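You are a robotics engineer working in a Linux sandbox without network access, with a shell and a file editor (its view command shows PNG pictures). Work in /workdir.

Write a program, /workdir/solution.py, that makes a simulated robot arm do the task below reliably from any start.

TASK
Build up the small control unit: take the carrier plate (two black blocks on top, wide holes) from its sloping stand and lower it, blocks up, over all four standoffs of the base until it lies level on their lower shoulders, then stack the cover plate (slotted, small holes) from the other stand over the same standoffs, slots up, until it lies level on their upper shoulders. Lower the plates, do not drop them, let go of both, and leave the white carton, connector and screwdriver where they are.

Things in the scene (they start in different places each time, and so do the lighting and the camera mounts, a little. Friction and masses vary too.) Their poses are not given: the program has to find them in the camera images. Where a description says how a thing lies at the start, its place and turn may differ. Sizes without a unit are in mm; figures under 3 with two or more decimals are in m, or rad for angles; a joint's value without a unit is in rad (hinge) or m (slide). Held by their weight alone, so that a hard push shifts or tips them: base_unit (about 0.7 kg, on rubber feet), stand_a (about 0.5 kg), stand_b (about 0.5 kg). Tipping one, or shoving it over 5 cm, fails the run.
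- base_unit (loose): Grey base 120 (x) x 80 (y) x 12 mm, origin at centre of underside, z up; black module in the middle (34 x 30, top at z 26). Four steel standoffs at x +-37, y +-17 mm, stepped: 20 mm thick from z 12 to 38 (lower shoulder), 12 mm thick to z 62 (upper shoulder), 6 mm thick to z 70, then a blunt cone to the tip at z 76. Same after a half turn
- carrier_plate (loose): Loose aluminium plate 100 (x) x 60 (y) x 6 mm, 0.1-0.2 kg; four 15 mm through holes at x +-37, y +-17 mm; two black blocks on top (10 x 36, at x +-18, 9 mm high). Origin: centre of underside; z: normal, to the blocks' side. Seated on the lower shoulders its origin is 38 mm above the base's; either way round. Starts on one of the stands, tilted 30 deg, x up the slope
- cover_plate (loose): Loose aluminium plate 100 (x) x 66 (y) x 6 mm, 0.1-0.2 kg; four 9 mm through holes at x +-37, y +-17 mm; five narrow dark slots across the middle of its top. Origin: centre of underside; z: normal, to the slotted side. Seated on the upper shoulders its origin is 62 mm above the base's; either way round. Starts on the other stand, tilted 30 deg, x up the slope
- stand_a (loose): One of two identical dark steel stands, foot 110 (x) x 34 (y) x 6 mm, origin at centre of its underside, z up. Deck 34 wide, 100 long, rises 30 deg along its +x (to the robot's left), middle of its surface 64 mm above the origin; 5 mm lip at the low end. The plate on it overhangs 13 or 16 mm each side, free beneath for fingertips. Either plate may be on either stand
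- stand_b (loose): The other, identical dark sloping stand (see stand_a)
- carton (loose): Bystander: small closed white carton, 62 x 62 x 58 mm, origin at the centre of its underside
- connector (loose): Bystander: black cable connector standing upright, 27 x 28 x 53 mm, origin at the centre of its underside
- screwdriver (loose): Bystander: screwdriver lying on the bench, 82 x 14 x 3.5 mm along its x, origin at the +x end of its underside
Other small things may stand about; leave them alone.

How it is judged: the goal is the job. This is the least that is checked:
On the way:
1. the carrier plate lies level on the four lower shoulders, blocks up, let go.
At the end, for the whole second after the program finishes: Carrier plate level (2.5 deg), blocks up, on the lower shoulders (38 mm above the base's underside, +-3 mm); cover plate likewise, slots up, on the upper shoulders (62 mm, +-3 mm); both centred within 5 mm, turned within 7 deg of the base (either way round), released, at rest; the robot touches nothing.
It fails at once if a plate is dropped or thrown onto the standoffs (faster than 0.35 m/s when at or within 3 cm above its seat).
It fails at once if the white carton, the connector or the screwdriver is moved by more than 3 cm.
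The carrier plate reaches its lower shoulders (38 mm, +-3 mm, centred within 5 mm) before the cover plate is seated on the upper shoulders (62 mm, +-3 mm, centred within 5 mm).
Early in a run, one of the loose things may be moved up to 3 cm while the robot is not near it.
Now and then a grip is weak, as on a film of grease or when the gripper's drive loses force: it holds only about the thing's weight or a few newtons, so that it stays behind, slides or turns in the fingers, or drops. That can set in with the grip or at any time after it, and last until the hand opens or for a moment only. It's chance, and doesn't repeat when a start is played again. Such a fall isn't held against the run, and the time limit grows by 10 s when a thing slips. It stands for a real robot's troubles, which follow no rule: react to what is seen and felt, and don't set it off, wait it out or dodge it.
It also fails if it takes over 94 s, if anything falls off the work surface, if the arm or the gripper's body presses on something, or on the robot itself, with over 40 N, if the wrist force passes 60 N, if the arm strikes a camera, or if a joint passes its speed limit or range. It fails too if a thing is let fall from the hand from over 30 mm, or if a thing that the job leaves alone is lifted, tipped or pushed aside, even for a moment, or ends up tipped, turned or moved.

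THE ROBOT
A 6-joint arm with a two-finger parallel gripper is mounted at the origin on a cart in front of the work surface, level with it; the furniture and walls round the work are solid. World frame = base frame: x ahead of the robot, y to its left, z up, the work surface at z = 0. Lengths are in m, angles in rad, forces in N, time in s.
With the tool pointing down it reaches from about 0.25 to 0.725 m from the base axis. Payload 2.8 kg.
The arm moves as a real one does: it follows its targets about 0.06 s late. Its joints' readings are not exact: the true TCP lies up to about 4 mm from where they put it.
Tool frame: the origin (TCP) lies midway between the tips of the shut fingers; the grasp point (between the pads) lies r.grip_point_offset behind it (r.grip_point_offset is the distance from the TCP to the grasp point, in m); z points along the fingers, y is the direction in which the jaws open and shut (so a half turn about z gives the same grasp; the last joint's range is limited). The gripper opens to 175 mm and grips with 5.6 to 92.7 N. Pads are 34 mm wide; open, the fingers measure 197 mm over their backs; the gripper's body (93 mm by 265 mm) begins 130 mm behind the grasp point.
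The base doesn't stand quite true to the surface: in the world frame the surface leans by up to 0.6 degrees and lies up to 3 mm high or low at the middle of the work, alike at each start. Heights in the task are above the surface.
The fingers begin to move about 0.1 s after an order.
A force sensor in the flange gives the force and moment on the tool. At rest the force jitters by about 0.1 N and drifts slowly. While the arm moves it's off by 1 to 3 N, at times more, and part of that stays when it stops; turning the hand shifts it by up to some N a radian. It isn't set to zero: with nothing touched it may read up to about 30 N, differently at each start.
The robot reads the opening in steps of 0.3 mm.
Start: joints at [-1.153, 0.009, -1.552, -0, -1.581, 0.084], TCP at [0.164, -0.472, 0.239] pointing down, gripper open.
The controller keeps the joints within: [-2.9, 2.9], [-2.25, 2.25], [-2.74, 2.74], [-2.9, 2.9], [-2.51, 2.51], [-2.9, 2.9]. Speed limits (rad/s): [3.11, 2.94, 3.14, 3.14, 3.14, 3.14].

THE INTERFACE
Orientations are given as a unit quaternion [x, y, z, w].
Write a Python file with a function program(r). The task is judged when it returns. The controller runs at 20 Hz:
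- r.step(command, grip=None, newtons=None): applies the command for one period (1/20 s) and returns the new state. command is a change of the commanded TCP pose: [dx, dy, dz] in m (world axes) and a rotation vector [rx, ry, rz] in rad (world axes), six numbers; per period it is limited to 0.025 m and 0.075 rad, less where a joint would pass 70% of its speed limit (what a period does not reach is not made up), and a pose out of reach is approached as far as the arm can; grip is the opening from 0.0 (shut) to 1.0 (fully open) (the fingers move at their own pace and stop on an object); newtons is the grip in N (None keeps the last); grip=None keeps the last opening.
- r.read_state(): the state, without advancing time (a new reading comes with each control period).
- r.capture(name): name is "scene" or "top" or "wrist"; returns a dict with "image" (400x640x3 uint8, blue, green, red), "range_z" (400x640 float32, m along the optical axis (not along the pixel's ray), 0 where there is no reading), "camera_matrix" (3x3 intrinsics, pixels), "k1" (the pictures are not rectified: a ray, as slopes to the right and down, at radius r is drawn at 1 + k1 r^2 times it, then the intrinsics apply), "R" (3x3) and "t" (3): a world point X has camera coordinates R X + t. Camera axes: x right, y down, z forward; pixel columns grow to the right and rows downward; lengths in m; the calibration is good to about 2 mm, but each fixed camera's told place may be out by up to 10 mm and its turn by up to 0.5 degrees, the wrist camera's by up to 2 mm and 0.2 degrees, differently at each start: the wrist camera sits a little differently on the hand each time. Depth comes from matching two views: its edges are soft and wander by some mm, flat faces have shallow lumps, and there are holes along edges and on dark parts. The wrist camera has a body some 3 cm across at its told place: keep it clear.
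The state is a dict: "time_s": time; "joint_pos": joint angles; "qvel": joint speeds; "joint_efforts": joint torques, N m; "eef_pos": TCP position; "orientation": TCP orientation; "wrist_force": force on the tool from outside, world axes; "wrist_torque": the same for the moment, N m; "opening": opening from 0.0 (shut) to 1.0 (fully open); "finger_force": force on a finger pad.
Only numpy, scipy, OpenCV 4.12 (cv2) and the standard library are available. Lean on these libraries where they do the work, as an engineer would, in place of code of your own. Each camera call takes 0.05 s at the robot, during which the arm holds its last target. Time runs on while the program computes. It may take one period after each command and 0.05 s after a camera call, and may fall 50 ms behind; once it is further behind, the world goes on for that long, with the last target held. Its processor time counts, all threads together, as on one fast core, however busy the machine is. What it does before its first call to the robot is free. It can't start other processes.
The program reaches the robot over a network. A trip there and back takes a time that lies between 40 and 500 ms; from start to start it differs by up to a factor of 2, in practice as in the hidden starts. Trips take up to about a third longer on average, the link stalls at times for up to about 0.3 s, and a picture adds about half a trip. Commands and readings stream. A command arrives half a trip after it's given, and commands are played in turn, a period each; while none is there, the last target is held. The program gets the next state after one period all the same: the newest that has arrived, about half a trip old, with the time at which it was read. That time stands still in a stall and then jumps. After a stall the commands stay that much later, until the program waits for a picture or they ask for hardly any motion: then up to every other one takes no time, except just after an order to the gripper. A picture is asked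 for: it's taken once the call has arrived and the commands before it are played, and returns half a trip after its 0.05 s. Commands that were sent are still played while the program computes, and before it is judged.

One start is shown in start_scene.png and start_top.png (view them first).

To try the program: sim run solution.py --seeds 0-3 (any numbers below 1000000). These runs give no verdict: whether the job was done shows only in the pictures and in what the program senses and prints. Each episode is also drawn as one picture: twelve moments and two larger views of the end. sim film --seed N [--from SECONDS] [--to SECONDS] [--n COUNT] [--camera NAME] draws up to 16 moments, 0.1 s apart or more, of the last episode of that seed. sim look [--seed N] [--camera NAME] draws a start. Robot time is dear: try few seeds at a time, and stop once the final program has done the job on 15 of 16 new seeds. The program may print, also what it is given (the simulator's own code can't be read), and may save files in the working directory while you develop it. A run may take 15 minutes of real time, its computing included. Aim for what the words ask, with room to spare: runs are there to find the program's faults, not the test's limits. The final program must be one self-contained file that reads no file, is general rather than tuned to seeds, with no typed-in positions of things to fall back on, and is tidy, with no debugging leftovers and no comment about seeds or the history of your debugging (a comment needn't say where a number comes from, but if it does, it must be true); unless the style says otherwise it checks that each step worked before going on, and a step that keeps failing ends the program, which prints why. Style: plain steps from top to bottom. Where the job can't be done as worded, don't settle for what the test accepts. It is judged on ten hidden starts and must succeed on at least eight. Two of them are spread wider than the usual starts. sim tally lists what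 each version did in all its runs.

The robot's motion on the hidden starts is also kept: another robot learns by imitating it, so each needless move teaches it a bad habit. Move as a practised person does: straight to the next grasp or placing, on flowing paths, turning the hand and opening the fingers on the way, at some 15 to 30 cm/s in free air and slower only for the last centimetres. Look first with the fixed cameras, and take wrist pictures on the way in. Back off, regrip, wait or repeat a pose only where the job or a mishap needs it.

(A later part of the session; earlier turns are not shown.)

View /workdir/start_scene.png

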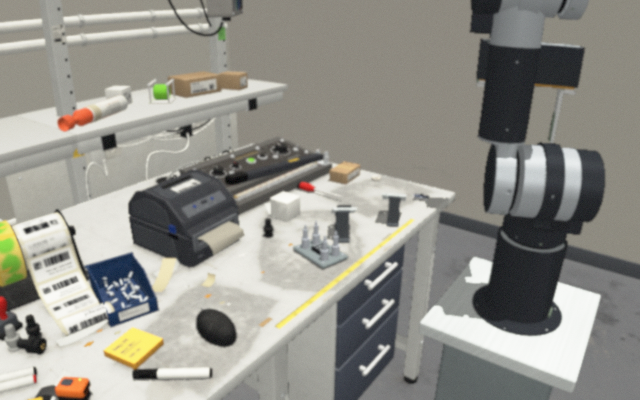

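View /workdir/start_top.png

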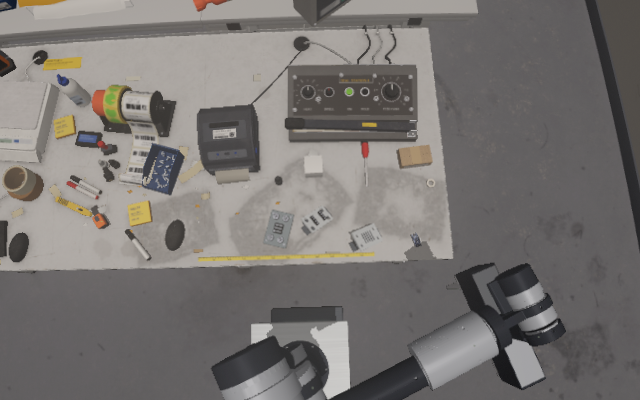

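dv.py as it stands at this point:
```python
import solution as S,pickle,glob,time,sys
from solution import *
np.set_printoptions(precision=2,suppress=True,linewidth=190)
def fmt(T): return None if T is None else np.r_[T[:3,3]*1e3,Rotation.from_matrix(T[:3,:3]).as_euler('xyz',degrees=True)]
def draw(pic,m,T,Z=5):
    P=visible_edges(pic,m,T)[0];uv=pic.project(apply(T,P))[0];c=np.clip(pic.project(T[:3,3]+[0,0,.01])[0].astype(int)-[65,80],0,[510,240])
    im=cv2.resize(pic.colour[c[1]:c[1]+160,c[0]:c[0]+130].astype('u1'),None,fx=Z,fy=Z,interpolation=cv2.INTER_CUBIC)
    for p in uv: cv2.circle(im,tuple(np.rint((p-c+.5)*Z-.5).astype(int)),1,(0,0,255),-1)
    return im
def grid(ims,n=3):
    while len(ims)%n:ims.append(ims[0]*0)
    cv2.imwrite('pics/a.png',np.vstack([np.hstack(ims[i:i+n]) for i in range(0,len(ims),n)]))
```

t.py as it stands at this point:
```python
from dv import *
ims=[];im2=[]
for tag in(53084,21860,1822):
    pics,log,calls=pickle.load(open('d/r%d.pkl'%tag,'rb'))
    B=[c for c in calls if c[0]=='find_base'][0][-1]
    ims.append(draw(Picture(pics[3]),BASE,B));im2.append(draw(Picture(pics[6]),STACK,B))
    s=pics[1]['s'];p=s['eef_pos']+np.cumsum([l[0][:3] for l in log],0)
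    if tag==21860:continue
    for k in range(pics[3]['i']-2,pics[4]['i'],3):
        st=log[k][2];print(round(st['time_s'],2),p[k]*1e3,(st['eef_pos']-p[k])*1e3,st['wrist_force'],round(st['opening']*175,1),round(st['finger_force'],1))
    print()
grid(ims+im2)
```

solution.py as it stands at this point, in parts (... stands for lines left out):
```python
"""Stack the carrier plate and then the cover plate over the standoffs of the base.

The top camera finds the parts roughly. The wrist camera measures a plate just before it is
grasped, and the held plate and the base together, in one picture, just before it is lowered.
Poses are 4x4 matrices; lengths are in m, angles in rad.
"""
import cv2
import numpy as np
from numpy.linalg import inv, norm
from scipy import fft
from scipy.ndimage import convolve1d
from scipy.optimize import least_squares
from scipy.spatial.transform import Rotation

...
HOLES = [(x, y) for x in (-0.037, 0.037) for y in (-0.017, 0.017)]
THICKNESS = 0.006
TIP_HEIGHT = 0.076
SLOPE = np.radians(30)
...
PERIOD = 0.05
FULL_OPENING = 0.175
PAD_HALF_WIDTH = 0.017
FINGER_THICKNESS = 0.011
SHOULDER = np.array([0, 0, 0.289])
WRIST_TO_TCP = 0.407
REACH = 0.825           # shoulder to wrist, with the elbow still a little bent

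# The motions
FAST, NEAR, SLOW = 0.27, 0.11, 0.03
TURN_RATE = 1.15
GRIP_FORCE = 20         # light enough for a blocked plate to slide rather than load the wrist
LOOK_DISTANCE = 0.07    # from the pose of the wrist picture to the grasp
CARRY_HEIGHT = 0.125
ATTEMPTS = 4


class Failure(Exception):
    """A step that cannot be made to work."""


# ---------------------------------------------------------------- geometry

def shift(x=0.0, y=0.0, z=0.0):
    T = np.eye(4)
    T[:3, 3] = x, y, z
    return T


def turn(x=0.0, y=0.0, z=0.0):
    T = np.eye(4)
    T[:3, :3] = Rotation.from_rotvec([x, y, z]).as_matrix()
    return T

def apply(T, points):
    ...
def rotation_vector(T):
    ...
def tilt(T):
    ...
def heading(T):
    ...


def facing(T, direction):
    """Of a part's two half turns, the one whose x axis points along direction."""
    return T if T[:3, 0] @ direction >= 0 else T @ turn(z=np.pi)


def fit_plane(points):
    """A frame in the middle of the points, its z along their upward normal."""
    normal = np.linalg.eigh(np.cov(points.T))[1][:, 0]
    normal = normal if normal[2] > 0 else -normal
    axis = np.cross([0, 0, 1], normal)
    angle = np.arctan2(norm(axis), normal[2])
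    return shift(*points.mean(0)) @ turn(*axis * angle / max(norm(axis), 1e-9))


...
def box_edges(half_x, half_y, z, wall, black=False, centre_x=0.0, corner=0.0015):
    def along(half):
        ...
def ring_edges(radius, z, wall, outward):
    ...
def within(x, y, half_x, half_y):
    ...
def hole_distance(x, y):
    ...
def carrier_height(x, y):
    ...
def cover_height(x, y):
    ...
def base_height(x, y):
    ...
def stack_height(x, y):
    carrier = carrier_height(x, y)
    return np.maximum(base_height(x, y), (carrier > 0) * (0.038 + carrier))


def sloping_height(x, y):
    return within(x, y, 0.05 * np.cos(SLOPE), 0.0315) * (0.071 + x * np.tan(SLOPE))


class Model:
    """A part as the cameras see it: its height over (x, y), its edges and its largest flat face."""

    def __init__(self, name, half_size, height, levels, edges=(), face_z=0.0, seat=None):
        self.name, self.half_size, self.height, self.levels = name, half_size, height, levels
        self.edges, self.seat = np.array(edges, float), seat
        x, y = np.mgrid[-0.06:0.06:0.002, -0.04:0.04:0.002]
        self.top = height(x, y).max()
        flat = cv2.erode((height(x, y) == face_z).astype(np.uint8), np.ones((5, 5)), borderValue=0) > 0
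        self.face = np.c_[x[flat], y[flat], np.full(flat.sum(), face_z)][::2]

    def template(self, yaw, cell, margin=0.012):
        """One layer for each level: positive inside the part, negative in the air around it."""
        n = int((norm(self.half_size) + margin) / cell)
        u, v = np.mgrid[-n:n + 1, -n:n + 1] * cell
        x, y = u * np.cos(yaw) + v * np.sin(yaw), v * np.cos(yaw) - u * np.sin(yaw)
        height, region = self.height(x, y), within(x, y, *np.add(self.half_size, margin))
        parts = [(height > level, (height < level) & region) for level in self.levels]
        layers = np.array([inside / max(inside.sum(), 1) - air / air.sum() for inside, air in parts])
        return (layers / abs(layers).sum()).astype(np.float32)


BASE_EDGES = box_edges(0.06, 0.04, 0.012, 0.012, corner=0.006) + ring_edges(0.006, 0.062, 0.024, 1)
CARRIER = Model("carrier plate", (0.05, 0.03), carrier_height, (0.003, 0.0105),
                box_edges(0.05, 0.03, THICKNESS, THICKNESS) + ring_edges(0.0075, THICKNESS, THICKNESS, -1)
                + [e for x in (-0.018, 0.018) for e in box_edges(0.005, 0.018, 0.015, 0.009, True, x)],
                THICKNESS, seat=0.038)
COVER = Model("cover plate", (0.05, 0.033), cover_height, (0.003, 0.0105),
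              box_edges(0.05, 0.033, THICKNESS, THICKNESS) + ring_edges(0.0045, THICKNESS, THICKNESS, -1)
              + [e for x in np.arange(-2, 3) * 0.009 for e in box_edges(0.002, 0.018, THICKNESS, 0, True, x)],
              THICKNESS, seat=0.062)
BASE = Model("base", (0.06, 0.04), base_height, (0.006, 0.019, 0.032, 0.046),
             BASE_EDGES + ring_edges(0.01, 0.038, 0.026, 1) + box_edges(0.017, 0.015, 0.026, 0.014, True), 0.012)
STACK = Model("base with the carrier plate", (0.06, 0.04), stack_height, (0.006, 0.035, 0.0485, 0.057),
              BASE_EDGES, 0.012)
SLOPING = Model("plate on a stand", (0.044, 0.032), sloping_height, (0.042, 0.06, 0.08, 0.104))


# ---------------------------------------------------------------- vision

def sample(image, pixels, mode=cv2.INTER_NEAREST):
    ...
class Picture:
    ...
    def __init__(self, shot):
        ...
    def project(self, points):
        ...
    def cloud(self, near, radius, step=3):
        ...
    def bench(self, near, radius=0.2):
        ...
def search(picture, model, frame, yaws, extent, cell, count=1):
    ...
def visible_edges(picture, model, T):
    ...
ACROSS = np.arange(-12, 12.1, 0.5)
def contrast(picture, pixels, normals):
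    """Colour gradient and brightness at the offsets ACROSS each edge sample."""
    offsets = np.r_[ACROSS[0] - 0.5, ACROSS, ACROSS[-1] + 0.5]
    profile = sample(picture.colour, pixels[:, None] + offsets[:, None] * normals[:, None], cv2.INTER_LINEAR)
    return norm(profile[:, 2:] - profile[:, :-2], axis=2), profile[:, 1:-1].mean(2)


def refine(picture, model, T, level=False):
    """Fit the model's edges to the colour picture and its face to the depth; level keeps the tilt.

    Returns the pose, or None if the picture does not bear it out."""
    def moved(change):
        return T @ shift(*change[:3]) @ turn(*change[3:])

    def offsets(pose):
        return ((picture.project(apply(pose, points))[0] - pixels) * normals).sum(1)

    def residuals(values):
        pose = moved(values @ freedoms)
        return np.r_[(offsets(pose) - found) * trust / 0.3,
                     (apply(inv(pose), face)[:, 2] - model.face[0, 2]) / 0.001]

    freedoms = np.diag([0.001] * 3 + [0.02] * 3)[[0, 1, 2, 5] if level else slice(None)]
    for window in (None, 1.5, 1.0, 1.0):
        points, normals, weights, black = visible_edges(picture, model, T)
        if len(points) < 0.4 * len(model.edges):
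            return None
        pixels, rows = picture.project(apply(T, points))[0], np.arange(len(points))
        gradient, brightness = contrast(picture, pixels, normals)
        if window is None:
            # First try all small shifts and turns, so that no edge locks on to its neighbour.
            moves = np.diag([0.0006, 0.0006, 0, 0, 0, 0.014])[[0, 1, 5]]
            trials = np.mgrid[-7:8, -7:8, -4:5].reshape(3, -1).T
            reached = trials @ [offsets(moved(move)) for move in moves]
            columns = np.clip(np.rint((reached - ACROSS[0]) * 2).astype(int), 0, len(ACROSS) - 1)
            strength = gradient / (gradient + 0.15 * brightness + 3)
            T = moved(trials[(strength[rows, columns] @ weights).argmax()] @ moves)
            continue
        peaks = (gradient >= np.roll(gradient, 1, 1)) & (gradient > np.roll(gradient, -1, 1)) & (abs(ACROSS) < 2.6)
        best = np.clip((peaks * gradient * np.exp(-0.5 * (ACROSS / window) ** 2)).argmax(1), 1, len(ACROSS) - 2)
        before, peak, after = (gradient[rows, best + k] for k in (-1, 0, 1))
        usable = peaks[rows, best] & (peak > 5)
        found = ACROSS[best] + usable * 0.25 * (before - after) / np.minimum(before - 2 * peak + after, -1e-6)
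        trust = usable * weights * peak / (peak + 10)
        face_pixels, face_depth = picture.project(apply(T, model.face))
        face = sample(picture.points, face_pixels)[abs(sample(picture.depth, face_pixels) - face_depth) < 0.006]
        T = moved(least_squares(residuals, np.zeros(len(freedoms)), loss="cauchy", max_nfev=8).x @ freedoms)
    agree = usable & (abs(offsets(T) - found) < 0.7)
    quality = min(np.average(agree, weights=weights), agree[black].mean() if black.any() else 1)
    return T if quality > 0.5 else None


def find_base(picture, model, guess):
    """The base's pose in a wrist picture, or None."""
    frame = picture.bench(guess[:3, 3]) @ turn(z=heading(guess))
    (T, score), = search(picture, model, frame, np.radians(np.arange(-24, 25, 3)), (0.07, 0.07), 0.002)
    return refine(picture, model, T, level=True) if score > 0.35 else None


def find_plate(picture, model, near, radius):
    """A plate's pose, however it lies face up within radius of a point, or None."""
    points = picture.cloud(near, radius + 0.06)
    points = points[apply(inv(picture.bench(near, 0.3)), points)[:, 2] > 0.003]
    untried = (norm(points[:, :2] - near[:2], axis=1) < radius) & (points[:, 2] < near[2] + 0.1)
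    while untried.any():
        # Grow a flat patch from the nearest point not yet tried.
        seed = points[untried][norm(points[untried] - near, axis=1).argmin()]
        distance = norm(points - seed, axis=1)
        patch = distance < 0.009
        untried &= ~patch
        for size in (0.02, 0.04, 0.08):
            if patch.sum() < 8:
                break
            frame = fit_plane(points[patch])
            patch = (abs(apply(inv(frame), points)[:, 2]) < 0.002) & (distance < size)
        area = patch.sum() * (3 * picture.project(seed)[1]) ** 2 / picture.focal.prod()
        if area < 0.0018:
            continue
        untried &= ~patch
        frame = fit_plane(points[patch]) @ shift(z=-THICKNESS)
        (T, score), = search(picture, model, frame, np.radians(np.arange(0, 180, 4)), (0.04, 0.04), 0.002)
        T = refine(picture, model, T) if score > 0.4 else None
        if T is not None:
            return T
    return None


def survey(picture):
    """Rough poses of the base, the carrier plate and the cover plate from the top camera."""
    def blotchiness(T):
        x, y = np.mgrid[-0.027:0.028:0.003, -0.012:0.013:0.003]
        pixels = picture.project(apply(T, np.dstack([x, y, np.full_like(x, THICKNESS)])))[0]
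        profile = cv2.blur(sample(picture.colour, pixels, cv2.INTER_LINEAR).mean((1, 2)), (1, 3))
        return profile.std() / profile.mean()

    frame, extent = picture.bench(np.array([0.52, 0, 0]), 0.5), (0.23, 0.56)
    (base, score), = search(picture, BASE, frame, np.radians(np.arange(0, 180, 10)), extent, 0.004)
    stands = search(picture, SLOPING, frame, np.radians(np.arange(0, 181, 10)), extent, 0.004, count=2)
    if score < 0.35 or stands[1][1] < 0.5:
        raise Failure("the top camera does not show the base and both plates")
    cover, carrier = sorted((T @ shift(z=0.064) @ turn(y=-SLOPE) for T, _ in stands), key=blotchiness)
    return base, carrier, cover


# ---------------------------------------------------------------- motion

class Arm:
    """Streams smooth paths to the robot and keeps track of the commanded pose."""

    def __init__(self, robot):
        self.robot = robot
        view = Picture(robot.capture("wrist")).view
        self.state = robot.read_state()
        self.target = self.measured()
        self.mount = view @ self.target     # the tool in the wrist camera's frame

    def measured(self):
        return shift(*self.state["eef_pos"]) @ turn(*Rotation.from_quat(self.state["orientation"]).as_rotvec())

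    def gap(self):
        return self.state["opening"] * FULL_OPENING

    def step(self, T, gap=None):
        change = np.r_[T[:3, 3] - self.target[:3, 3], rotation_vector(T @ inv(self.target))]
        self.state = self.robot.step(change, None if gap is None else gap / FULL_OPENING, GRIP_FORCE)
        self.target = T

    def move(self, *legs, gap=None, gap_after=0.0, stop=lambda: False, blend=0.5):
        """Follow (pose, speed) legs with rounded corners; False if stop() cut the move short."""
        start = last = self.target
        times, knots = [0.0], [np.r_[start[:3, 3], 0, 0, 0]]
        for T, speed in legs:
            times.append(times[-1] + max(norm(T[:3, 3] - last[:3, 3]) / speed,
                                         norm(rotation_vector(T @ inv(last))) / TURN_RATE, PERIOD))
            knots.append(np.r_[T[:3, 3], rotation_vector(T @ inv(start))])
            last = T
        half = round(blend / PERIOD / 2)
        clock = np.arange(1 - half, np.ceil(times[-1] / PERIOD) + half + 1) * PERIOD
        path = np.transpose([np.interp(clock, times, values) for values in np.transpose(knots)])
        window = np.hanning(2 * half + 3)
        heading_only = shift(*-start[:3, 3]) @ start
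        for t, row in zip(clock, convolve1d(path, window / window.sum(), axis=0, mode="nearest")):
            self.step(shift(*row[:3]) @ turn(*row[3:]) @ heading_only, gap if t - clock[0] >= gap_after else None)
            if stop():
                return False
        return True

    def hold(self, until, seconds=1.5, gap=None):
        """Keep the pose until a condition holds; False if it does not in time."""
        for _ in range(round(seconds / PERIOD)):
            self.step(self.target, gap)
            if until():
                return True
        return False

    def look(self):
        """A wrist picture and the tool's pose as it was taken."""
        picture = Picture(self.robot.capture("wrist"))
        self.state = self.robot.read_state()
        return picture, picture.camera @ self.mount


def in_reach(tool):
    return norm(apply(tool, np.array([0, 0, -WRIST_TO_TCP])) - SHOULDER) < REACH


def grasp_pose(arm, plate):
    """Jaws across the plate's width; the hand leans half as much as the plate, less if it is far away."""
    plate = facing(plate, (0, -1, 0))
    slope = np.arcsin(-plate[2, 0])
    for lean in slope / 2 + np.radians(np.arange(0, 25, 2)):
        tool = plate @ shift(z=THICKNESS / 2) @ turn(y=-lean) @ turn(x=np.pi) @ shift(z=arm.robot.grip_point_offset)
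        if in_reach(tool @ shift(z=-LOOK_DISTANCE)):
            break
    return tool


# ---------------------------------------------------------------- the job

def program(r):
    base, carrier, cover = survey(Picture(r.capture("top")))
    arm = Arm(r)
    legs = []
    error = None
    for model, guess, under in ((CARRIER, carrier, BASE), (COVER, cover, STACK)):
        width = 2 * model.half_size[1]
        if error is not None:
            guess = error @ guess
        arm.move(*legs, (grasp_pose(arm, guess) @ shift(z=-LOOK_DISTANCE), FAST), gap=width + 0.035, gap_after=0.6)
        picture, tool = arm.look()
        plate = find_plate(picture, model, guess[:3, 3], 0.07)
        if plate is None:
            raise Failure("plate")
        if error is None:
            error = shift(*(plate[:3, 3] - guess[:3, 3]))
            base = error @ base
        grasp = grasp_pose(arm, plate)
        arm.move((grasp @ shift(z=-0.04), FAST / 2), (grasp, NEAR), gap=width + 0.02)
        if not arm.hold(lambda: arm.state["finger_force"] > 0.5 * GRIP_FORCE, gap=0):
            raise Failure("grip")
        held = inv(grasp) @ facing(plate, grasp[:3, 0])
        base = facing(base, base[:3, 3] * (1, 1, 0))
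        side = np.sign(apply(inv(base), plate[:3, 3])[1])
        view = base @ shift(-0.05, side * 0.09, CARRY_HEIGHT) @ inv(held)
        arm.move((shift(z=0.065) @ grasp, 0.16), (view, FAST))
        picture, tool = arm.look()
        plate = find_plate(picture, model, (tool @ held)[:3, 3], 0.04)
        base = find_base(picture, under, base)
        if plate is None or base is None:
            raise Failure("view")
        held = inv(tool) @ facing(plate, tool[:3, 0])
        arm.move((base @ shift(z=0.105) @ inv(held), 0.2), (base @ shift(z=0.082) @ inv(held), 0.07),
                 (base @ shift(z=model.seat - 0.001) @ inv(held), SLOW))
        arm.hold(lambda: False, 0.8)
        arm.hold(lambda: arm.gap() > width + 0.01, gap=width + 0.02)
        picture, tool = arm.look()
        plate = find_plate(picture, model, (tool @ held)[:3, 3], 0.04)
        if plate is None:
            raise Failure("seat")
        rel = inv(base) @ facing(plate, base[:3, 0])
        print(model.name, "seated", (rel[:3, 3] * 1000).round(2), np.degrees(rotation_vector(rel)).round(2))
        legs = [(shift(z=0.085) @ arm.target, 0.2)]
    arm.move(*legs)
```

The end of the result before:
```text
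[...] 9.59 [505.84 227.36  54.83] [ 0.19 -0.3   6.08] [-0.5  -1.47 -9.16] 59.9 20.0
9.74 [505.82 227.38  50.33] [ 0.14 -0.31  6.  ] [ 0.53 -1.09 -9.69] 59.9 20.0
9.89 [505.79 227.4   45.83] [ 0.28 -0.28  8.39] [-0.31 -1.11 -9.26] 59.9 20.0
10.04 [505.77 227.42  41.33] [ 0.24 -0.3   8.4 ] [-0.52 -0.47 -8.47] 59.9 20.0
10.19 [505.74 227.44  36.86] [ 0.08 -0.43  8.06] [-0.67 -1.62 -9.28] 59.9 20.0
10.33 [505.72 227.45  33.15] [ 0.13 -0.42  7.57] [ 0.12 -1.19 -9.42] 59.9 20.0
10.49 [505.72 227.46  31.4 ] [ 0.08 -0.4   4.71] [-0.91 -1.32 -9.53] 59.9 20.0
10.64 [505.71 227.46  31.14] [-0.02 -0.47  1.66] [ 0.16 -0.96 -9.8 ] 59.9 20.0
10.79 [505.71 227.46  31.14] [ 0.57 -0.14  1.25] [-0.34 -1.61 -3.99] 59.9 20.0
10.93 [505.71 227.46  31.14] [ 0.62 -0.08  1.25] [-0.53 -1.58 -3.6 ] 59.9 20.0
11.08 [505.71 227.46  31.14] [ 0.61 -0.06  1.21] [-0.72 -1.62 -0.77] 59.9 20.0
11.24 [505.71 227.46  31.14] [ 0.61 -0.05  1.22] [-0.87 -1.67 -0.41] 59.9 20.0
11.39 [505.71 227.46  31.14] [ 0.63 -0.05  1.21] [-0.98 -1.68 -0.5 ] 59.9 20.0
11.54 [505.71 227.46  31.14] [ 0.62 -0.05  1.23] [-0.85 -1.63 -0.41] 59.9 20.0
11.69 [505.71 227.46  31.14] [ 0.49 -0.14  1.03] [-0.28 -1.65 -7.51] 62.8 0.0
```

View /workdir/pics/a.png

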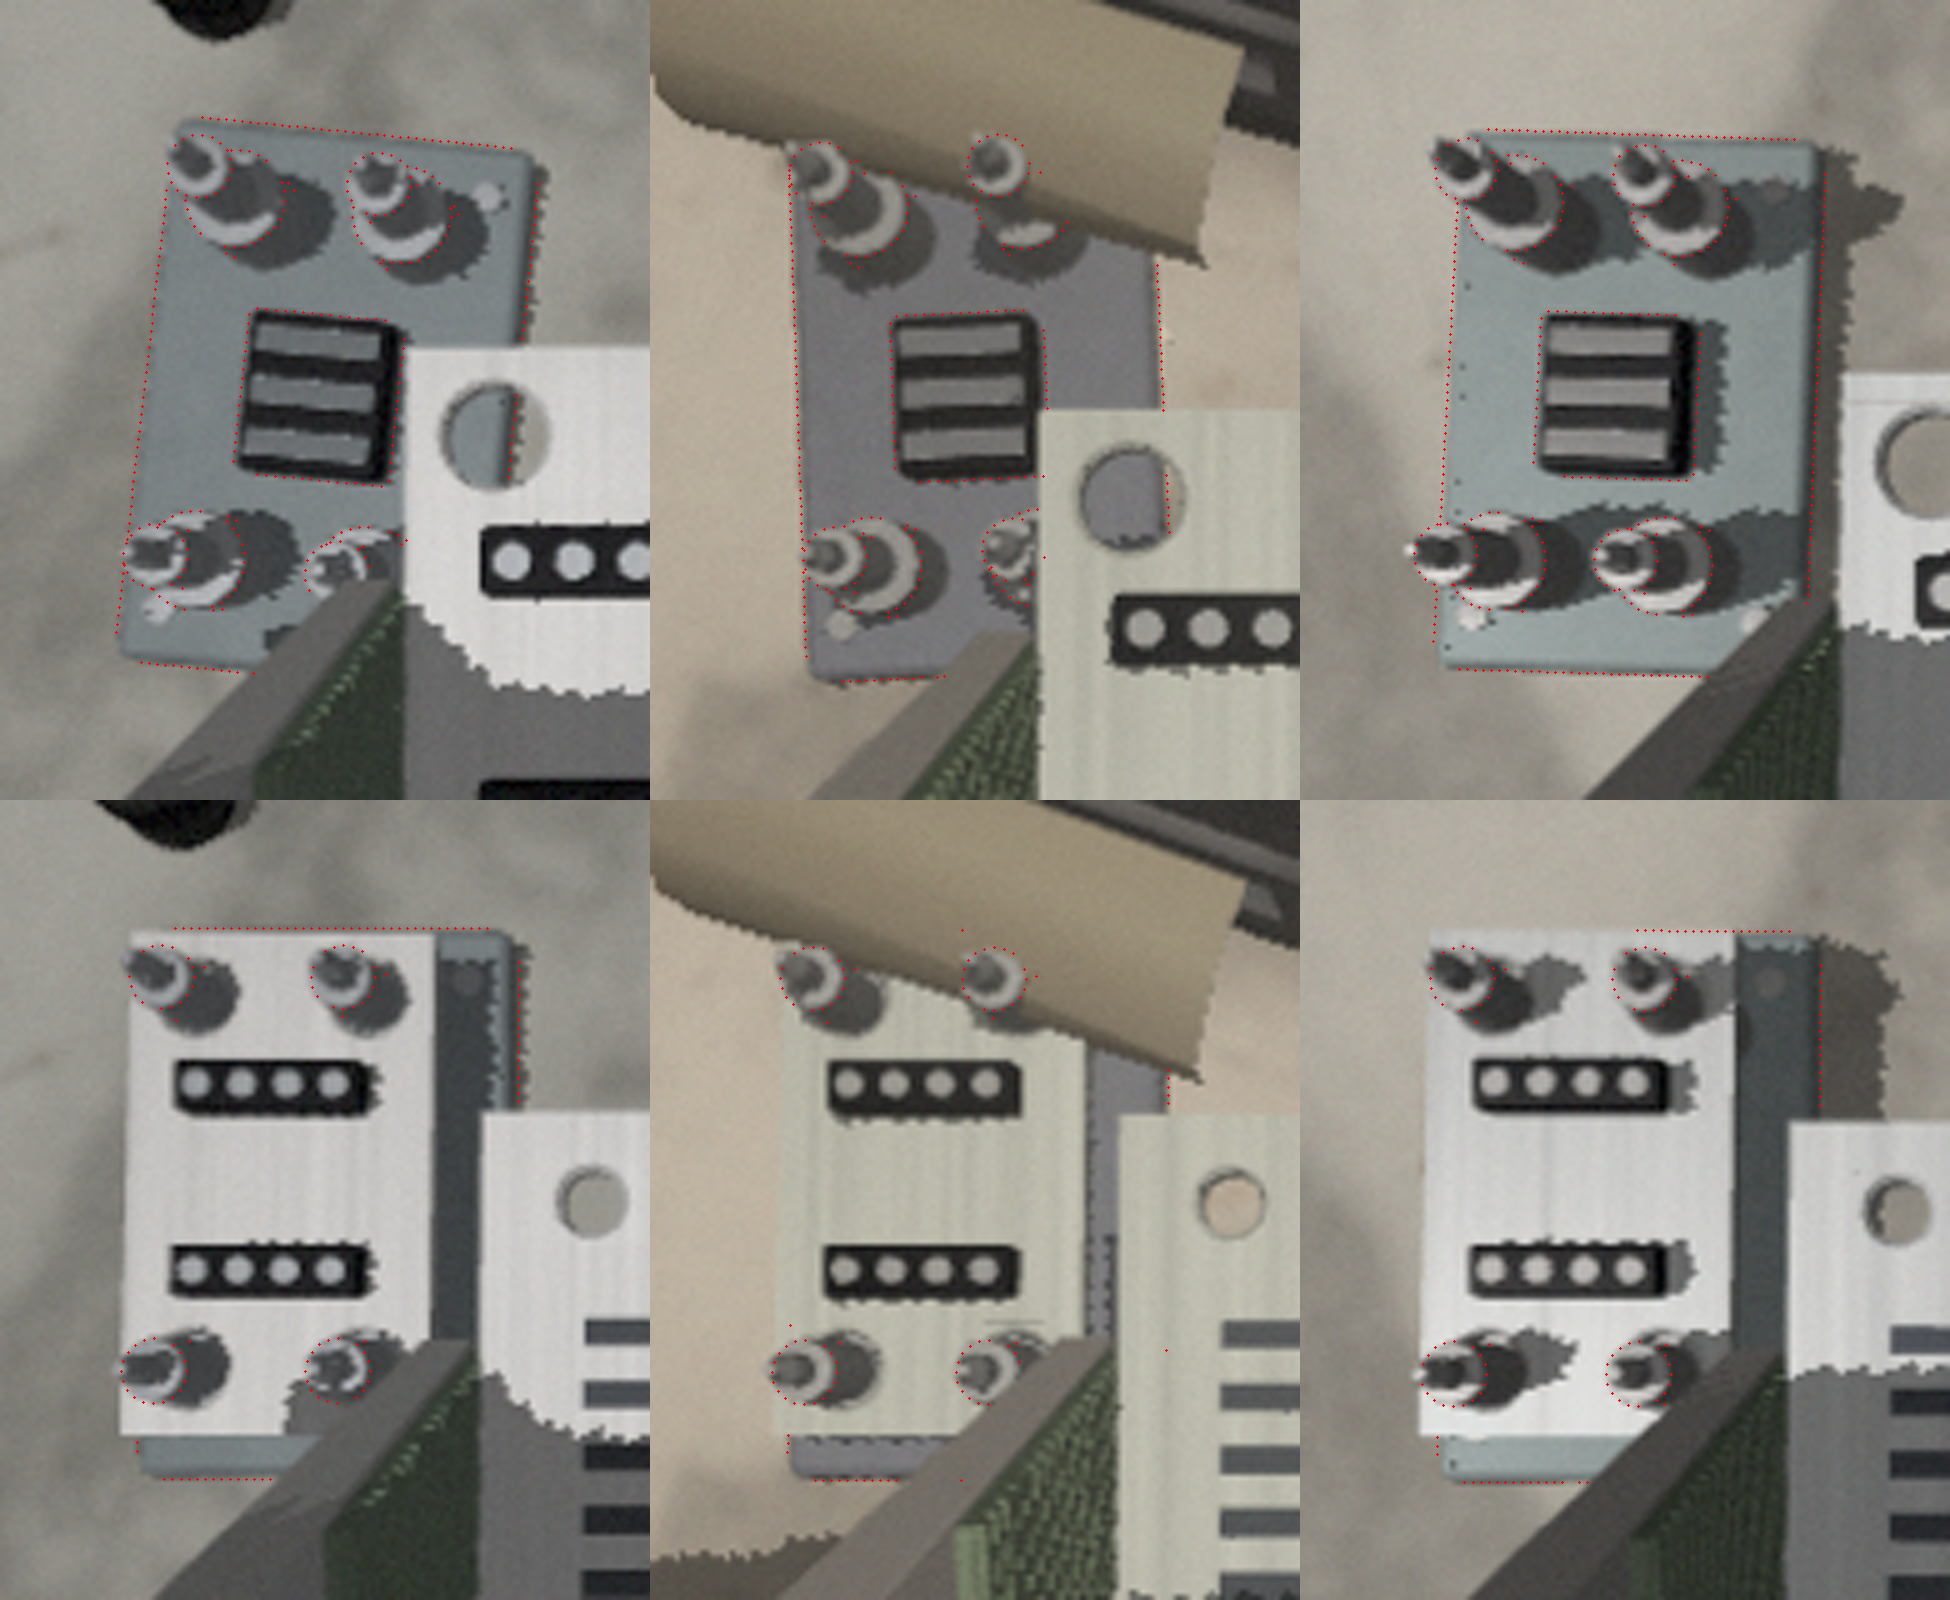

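```bash
cd /workdir; python3 - <<'E'
s=open('solution.py').read()
def rep(a,b):
    global s
    assert s.count(a)==1,a
    s=s.replace(a,b)
rep('''    carrier = carrier_height(x, y)
    return np.maximum(base_height(x, y), (carrier > 0) * (0.038 + carrier))
''','''    carrier = carrier_height(x, y)
    return np.maximum(base_height(x, y), (carrier > 0) * (CARRIER.seat + carrier))
''')
rep('''def __init__(self, name, half_size, height, levels, edges=(), face_z=0.0, seat=None):''','''def __init__(self, name, half_size, height, levels=(), edges=(), face_z=0.0, seat=None):''')
rep("(height(x, y) == face_z)","np.isclose(height(x, y), face_z)")
rep('''BASE_EDGES = box_edges(0.06, 0.04, 0.012, 0.012, corner=0.006) + ring_edges(0.006, 0.062, 0.024, 1)
''','')
rep('''             BASE_EDGES + ring_edges(0.01, 0.038, 0.026, 1) + box_edges(0.017, 0.015, 0.026, 0.014, True), 0.012)
STACK = Model("base with the carrier plate", (0.06, 0.04), stack_height, (0.006, 0.035, 0.0485, 0.057),
              BASE_EDGES, 0.012)
''','''             box_edges(0.06, 0.04, 0.0095, 0.007, corner=0.006)      # its rim is rounded
             + box_edges(0.017, 0.015, 0.024, 0.012, True)
             + ring_edges(0.01, 0.038, 0.026, 1) + ring_edges(0.006, 0.062, 0.024, 1), 0.012)
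STACK = Model("base with the carrier plate", (0.06, 0.04), stack_height,
              edges=ring_edges(0.006, 0.062, 0.024, 1), face_z=CARRIER.seat + THICKNESS)
''')
rep("def refine(picture, model, T, level=False):","def refine(picture, model, T, level=False, spread=7):")
rep("np.mgrid[-7:8, -7:8, -4:5].reshape(3, -1).T","np.indices([2 * spread + 1] * 3).reshape(3, -1).T - spread")
rep("0, 0, 0, 0.014]","0, 0, 0, 0.008]")
rep('''    return T if quality > 0.5 else None
''','''    return T if quality > 0.5 else None
''')
a=s.index('def find_base');b=s.index('def find_plate')
s=s[:a]+s[b:]
rep('''def survey(picture):''','''def is_seated(picture, model, plate, base):
    """Whether a plate lies level over the base at the height of its shoulders."""
    lying = inv(picture.bench(plate[:3, 3], 0.3)) @ plate
    return (abs(lying[2, 3] - model.seat) < 0.002 and tilt(lying) < np.radians(2)
            and norm(plate[:2, 3] - base[:2, 3]) < 0.06)


def find_base(picture, model, guess):
    """The pose of the base that is to take the given plate, from a wrist picture, or None."""
    bench = picture.bench(guess[:3, 3])
    if model is CARRIER:
        yaws = heading(guess) + np.radians(np.arange(-30, 31, 3))
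        (T, score), = search(picture, BASE, bench, yaws, (0.07, 0.07), 0.002)
        return refine(picture, BASE, T, level=True) if score > 0.35 else None
    # The seated carrier hides most of the base, but leads to the upper shoulders within its play.
    carrier = find_plate(picture, CARRIER, apply(bench, np.array([0, 0, CARRIER.seat + THICKNESS])), 0.06)
    if carrier is None or not is_seated(picture, CARRIER, carrier, guess):
        return None
    lying = inv(bench) @ carrier
    T = bench @ shift(*lying[:3, 3]) @ turn(z=heading(lying)) @ shift(z=-CARRIER.seat)
    closer = refine(picture, STACK, T, level=True, spread=2)
    return closer if closer is not None and norm(closer[:3, 3] - T[:3, 3]) < 0.002 else T


def survey(picture):''')
s=s[:s.index('# ---------------------------------------------------------------- motion')]
rep('''class Failure(Exception):
    """A step that cannot be made to work."""
''','''class Failure(Exception):
    """The job cannot go on."""


class Mishap(Exception):
    """A plate is not where it should be, and has to be looked for near a place."""

    def __init__(self, what, place):
        super().__init__(what)
        self.place = place
''')
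rep('''def fit_plane(points):''','''def upright(normal):
    """The smallest turn that takes z to the normal."""
    axis = np.cross([0, 0, 1], normal)
    return turn(*axis * np.arctan2(norm(axis), normal[2]) / max(norm(axis), 1e-9))


def fit_plane(points):''')
rep('''    normal = normal if normal[2] > 0 else -normal
    axis = np.cross([0, 0, 1], normal)
    angle = np.arctan2(norm(axis), normal[2])
    return shift(*points.mean(0)) @ turn(*axis * angle / max(norm(axis), 1e-9))
''','''    return shift(*points.mean(0)) @ upright(normal if normal[2] > 0 else -normal)
''')
rep("ATTEMPTS = 4\n","BLOCKED_FORCE = 8\nTOUCH_FORCE = 2.5\nATTEMPTS = 4\n")
s+='''# ---------------------------------------------------------------- motion

DOWN = turn(x=np.pi)


def path_coordinates(tool):
    """Position, lean and yaw; the yaw never wraps where the last joint cannot."""
    lean = upright(-tool[:3, 2])
    azimuth = np.arctan2(tool[1, 3], tool[0, 3])
    yaw = azimuth + heading(turn(z=-azimuth) @ inv(lean) @ tool)
    return np.r_[tool[:3, 3], rotation_vector(lean)[:2], yaw]


def path_pose(row):
    return shift(*row[:3]) @ turn(*row[3:5]) @ turn(z=row[5]) @ DOWN


class Arm:
    """Streams smooth paths to the robot and keeps track of the commanded pose."""

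    def __init__(self, robot):
        self.robot = robot
        view = Picture(robot.capture("wrist")).view
        self.state = robot.read_state()
        self.forces = [self.state["wrist_force"]]
        self.target = self.measured()
        self.mount = view @ self.target     # the tool in the wrist camera's frame

    def measured(self):
        return shift(*self.state["eef_pos"]) @ turn(*Rotation.from_quat(self.state["orientation"]).as_rotvec())

    def gap(self):
        return self.state["opening"] * FULL_OPENING

    def force(self, readings=2):
        return np.median(self.forces[-readings:], axis=0)

    def step(self, T, gap=None):
        change = np.r_[T[:3, 3] - self.target[:3, 3], rotation_vector(T @ inv(self.target))]
        self.state = self.robot.step(change, None if gap is None else gap / FULL_OPENING, GRIP_FORCE)
        self.forces.append(self.state["wrist_force"])
        self.target = T

    def move(self, *legs, gap=None, stop=lambda: False):
        """Follow (pose, speed) legs with rounded corners, setting the fingers after the first leg.

        Returns False if stop() cut the move short."""
        times, knots = [0.0], [path_coordinates(self.target)]
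        for T, speed in legs:
            knots.append(path_coordinates(T))
            change = knots[-1] - knots[-2]
            times.append(times[-1] + max(norm(change[:3]) / speed, norm(change[3:]) / TURN_RATE, PERIOD))
        blend = 5
        clock = np.arange(1 - blend, np.ceil(times[-1] / PERIOD) + blend + 1) * PERIOD
        corners = np.transpose([np.interp(clock, times, values) for values in np.transpose(knots)])
        window = np.hanning(2 * blend + 3)
        path = convolve1d(corners, window / window.sum(), axis=0, mode="nearest")
        for i, row in enumerate(path):
            self.step(path_pose(row), gap if len(legs) == 1 or clock[i] >= times[1] else None)
            if stop():
                stride = row - path[max(i - 1, 0)]
                if norm(stride[:3]) > NEAR * PERIOD:
                    for share in np.cumsum([0.8, 0.55, 0.3, 0.1]):
                        self.step(path_pose(row + share * stride))
                return False
        return True

    def hold(self, until, gap=None, seconds=2.0):
        """Keep the pose until a condition holds; False if it does not in time."""
        for _ in range(round(seconds / PERIOD)):
            self.step(self.target, gap)
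            if until():
                return True
        return False

    def look(self):
        """A wrist picture and the tool's pose as it was taken."""
        picture = Picture(self.robot.capture("wrist"))
        self.state = self.robot.read_state()
        self.forces.append(self.state["wrist_force"])
        return picture, picture.camera @ self.mount

    def way_up(self, height=0.115):
        """The leg that takes the fingers straight up clear of standoffs and stands."""
        return shift(z=max(height - self.target[2, 3], 0)) @ self.target, 0.2


def in_reach(tool):
    return norm(apply(tool, np.array([0, 0, -WRIST_TO_TCP])) - SHOULDER) < REACH


def grasp_pose(arm, plate, along=0.0):
    """The tool with its jaws across the frame's y axis, a given way along its x axis.

    The hand leans half as much as the plate does, or as near to that as the arm can reach."""
    azimuth = np.arctan2(plate[1, 3], plate[0, 3])
    plate = facing(plate, turn(z=azimuth - np.radians(65))[:3, 0])
    half_slope = np.arcsin(-plate[2, 0]) / 2
    for lean in half_slope + np.radians(sorted(range(-24, 25, 2), key=abs)):
        tool = plate @ shift(along, 0, THICKNESS / 2) @ turn(y=-lean) @ DOWN @ shift(z=arm.robot.grip_point_offset)
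        if in_reach(tool @ shift(z=-LOOK_DISTANCE)):
            return tool
    raise Failure("a plate is out of reach")


def choose_grasp(arm, picture, model, plate):
    """The first grasp with room for the fingers: the tool's pose, the width held and the gap to come in with."""
    bench = picture.bench(plate[:3, 3], 0.3)
    points = picture.cloud(plate[:3, 3], 0.13, step=2)
    points = points[apply(inv(bench), points)[:, 2] > 0.004]
    length, width = 2 * np.array(model.half_size)
    sides = [(plate, width, along) for along in (0, 0.015, -0.015)] + [(plate @ turn(z=np.pi / 2), length, 0)]
    options = []
    for (frame, span, along), play in product(sides, (0.02, 0.01)):
        tool = grasp_pose(arm, frame, along)
        back = (span + play) / 2 + FINGER_THICKNESS
        tips = np.array([(x, y, 0) for x in (-PAD_HALF_WIDTH, PAD_HALF_WIDTH) for y in (-back, back)])
        lowest = apply(inv(bench) @ tool, tips)[:, 2].min()
        tool = tool @ shift(z=min(lowest - 0.001, 0) / -tool[2, 2])
        x, y, z = apply(inv(tool), points).T
        in_the_way = within(x, y, PAD_HALF_WIDTH + 0.002, back + 0.002) & (abs(y) > span / 2 + 0.004) \\
            & (z > -0.05) & (z < 0.001)
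        options.append((max(in_the_way.sum(), 3), tool, span, span + play))
    return min(options, key=lambda option: option[0])[1:]


# ---------------------------------------------------------------- the steps

def look_at_plate(arm, model, guess):
    """Bring the open hand before a plate and measure it."""
    arm.move(arm.way_up(), (grasp_pose(arm, guess) @ shift(z=-LOOK_DISTANCE), FAST),
             gap=2 * model.half_size[1] + 0.035)
    picture, _ = arm.look()
    plate = find_plate(picture, model, guess[:3, 3], 0.08)
    if plate is None:
        raise Mishap("is not where it was seen", guess[:3, 3])
    return picture, plate


def look_around(arm, model, place):
    """Find a plate that has gone astray, from above the place and then from either side of it."""
    for aside in (0, 0.09, -0.09):
        above = shift(place[0], place[1] + aside, 0.18) @ turn(z=path_coordinates(arm.target)[5]) @ DOWN
        arm.move(arm.way_up(), (above, FAST), gap=0.12)
        picture, _ = arm.look()
        plate = find_plate(picture, model, np.r_[place[:2], 0.03], 0.25)
        if plate is not None:
            return picture, plate
    raise Failure(f"the {model.name} is not to be found lying face up")


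def grasp(arm, picture, model, plate):
    """Close the fingers on a plate; returns its pose in the tool frame and the width held."""
    tool, span, gap = choose_grasp(arm, picture, model, plate)
    free = arm.force()
    arm.step(arm.target, gap)
    if not arm.move((tool @ shift(z=-0.045), 0.15), (tool @ shift(z=-0.008), NEAR), (tool, 2 * SLOW),
                    stop=lambda: norm(arm.force() - free) > 1.5 * BLOCKED_FORCE):
        raise Mishap("could not be reached by the fingers", plate[:3, 3])
    arm.hold(lambda: arm.gap() < span + 0.0015, gap=0)
    arm.hold(lambda: arm.state["finger_force"] > 0.5 * GRIP_FORCE, seconds=0.2)
    if abs(arm.gap() - span) > 0.004:
        arm.hold(lambda: arm.gap() > gap - 0.003, gap)
        raise Mishap("was not caught between the fingers", plate[:3, 3])
    return inv(tool) @ plate, span


def placing_pose(base, held, height):
    """The tool with the held plate level over the standoffs and the camera on the far side."""
    poses = [base @ turn(z=yaw) @ shift(z=height) @ inv(held) for yaw in (0, np.pi)]
    return max(poses, key=lambda tool: tool[:2, 0] @ base[:2, 3])


def carry(arm, model, held, span, base):
    """Carry the plate to just short of the base, and measure both from there."""
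    side = None
    for _ in range(ATTEMPTS):
        over = placing_pose(base, held, CARRY_HEIGHT)
        hand = turn(z=heading(over))
        side = side or np.sign((arm.target[:3, 3] - base[:3, 3]) @ hand[:3, 1])
        short = (-0.055, side * 0.1, 0) if span < 0.08 else (-0.1, side * 0.05, 0)
        if not arm.move(arm.way_up(), (shift(*hand[:3, :3] @ short) @ over, FAST),
                        stop=lambda: arm.gap() < span - 0.006):
            raise Mishap("slipped from the fingers", arm.state["eef_pos"])
        picture, tool = arm.look()
        plate = find_plate(picture, model, (tool @ held)[:3, 3], 0.04)
        if plate is None:
            raise Mishap("is not to be seen in the hand", arm.state["eef_pos"])
        held = inv(tool) @ facing(plate, (tool @ held)[:3, 0])
        found = find_base(picture, model, base)
        if found is not None:
            return held, found
        side = -side
    raise Failure(f"the place for the {model.name} cannot be made out")


def lower(arm, model, held, span, base):
    """Lower the plate over the standoffs until the shoulders bear it; False if it is blocked before."""
    def above_seat():
        return (inv(base) @ arm.measured() @ held)[2, 3] - model.seat

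    def slipped():
        return arm.gap() < span - 0.006

    def blocked():
        return above_seat() < TIP_HEIGHT + 0.004 - model.seat and norm(arm.force() - free) > BLOCKED_FORCE

    free = arm.force()
    if arm.move((placing_pose(base, held, 0.105), 0.2), (placing_pose(base, held, TIP_HEIGHT + 0.006), 0.07),
                (placing_pose(base, held, model.seat - 0.0007), SLOW), stop=lambda: slipped() or blocked()):
        # Feel for the shoulders, slowly enough for the delay of the link.
        unloaded = arm.force(12)[2]
        for _ in range(30):
            if slipped() or blocked() or (above_seat() < 0.002 and arm.force()[2] - unloaded > TOUCH_FORCE):
                break
            arm.step(shift(z=-0.00006) @ arm.target)
    if slipped():
        raise Mishap("slipped from the fingers", base[:3, 3])
    return above_seat() < 0.0025


def let_go(arm, model, held, span, base):
    """Open the fingers and check that the plate lies on its shoulders."""
    if not arm.hold(lambda: arm.gap() > span + 0.004, gap=span + 0.02):
        raise Failure("the fingers do not open")
    picture, tool = arm.look()
    plate = find_plate(picture, model, (tool @ held)[:3, 3], 0.04)
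    if plate is None or not is_seated(picture, model, plate, base):
        raise Mishap("does not lie on its shoulders", base[:3, 3])


def fit_plate(arm, model, guess, base):
    """Take one plate from where it is to its shoulders; returns the base's pose as last measured."""
    for attempt in range(ATTEMPTS):
        try:
            picture, plate = look_at_plate(arm, model, guess)
            held, span = grasp(arm, picture, model, plate)
            for _ in range(ATTEMPTS):
                held, base = carry(arm, model, held, span, base)
                if lower(arm, model, held, span, base):
                    let_go(arm, model, held, span, base)
                    return base
                print(f"The {model.name} caught on the standoffs.")
            arm.move(arm.way_up())
            raise Failure(f"the {model.name} keeps catching on the standoffs")
        except Mishap as mishap:
            print(f"The {model.name} {mishap}.")
            picture, guess = look_around(arm, model, mishap.place)
            if is_seated(picture, model, guess, base):
                return base
    raise Failure(f"the {model.name} was not seated in {ATTEMPTS} attempts")


def program(r):
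    try:
        base, carrier, cover = survey(Picture(r.capture("top")))
        arm = Arm(r)
        base = fit_plate(arm, CARRIER, carrier, base)
        fit_plate(arm, COVER, cover, base)
        arm.move(arm.way_up())
        print("Both plates are seated.")
    except Failure as failure:
        print(f"Stopped: {failure}.")
'''
rep("import cv2\n","from itertools import product\n\nimport cv2\n")
open('solution.py','w').write(s)
E
cat > t.py <<'E'
from dv import *
src=open('solution.py').read().replace("    return T if quality > 0.5","    print('     q',model.name,round(quality,2),round(np.average(agree, weights=weights),2),len(points),len(model.edges))\n    return T if quality > 0.5");exec(src)
ims=[];im2=[]
for tag in(53084,21860,1822):
    pics,log,calls=pickle.load(open('d/r%d.pkl'%tag,'rb'))
    t=time.time();B=survey(Picture(pics[0]))[0];print(time.time()-t)
    B=find_base(Picture(pics[3]),CARRIER,B);print(fmt(B));C=find_base(Picture(pics[6]),COVER,B);print(fmt(inv(B)@facing(C,B[:3,0])))
    ims.append(draw(Picture(pics[3]),BASE,B));im2.append(draw(Picture(pics[6]),STACK,C))
    print([fmt(inv(Picture(pics[c[1]]).bench(c[-1][:3,3],.3))@c[-1]) for c in calls if c[1] in(4,7)],fmt(inv(Picture(pics[3]).bench(B[:3,3]))@B))
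grid(ims+im2)
E
python3 t.py
```

View /workdir/pics/a.png

```text
0.21945595741271973
     q base 0.74 0.74 364 476
[586.66  53.48   3.71  -0.22  -0.33 154.74]
     q carrier plate 0.9 0.9 290 352
     q base with the carrier plate 0.69 0.69 80 80
[-0.03 -0.37  0.08 -0.01  0.02 -0.02]
[array([ -0.  ,   0.  ,  38.25,  -0.08,  -0.64, 154.42]), array([  0.  ,   0.  ,  62.21,   0.24,  -0.02, 155.04])] [ -0.    -0.     0.37   0.     0.   154.74]
0.20395731925964355
     q base 0.84 0.84 307 476
[585.35 196.83   2.99   0.32   0.17  22.91]
     q carrier plate 0.85 0.85 242 352
     q base with the carrier plate 0.71 0.71 75 80
[ 0.18  0.14  0.05 -0.02  0.04 -0.07]
[array([ 0.  , -0.  , 38.26, -0.22,  0.66, 22.89])] [ 0.   -0.    0.36 -0.   -0.02 22.91]
0.12209820747375488
     q base 0.86 0.86 423 476
[502.94 228.48   1.56  -0.12  -0.38 158.52]
     q carrier plate 0.9 0.9 296 352
     q base with the carrier plate 0.68 0.68 79 80
[ 0.29 -0.13 -0.04  0.01 -0.01  0.18]
[array([ -0.  ,   0.  ,  38.44,  -0.14,  -0.37, 158.33]), array([  0.  ,   0.  ,  62.43,   0.09,  -0.1 , 157.63])] [  0.     0.     0.47  -0.    -0.   158.52]
```

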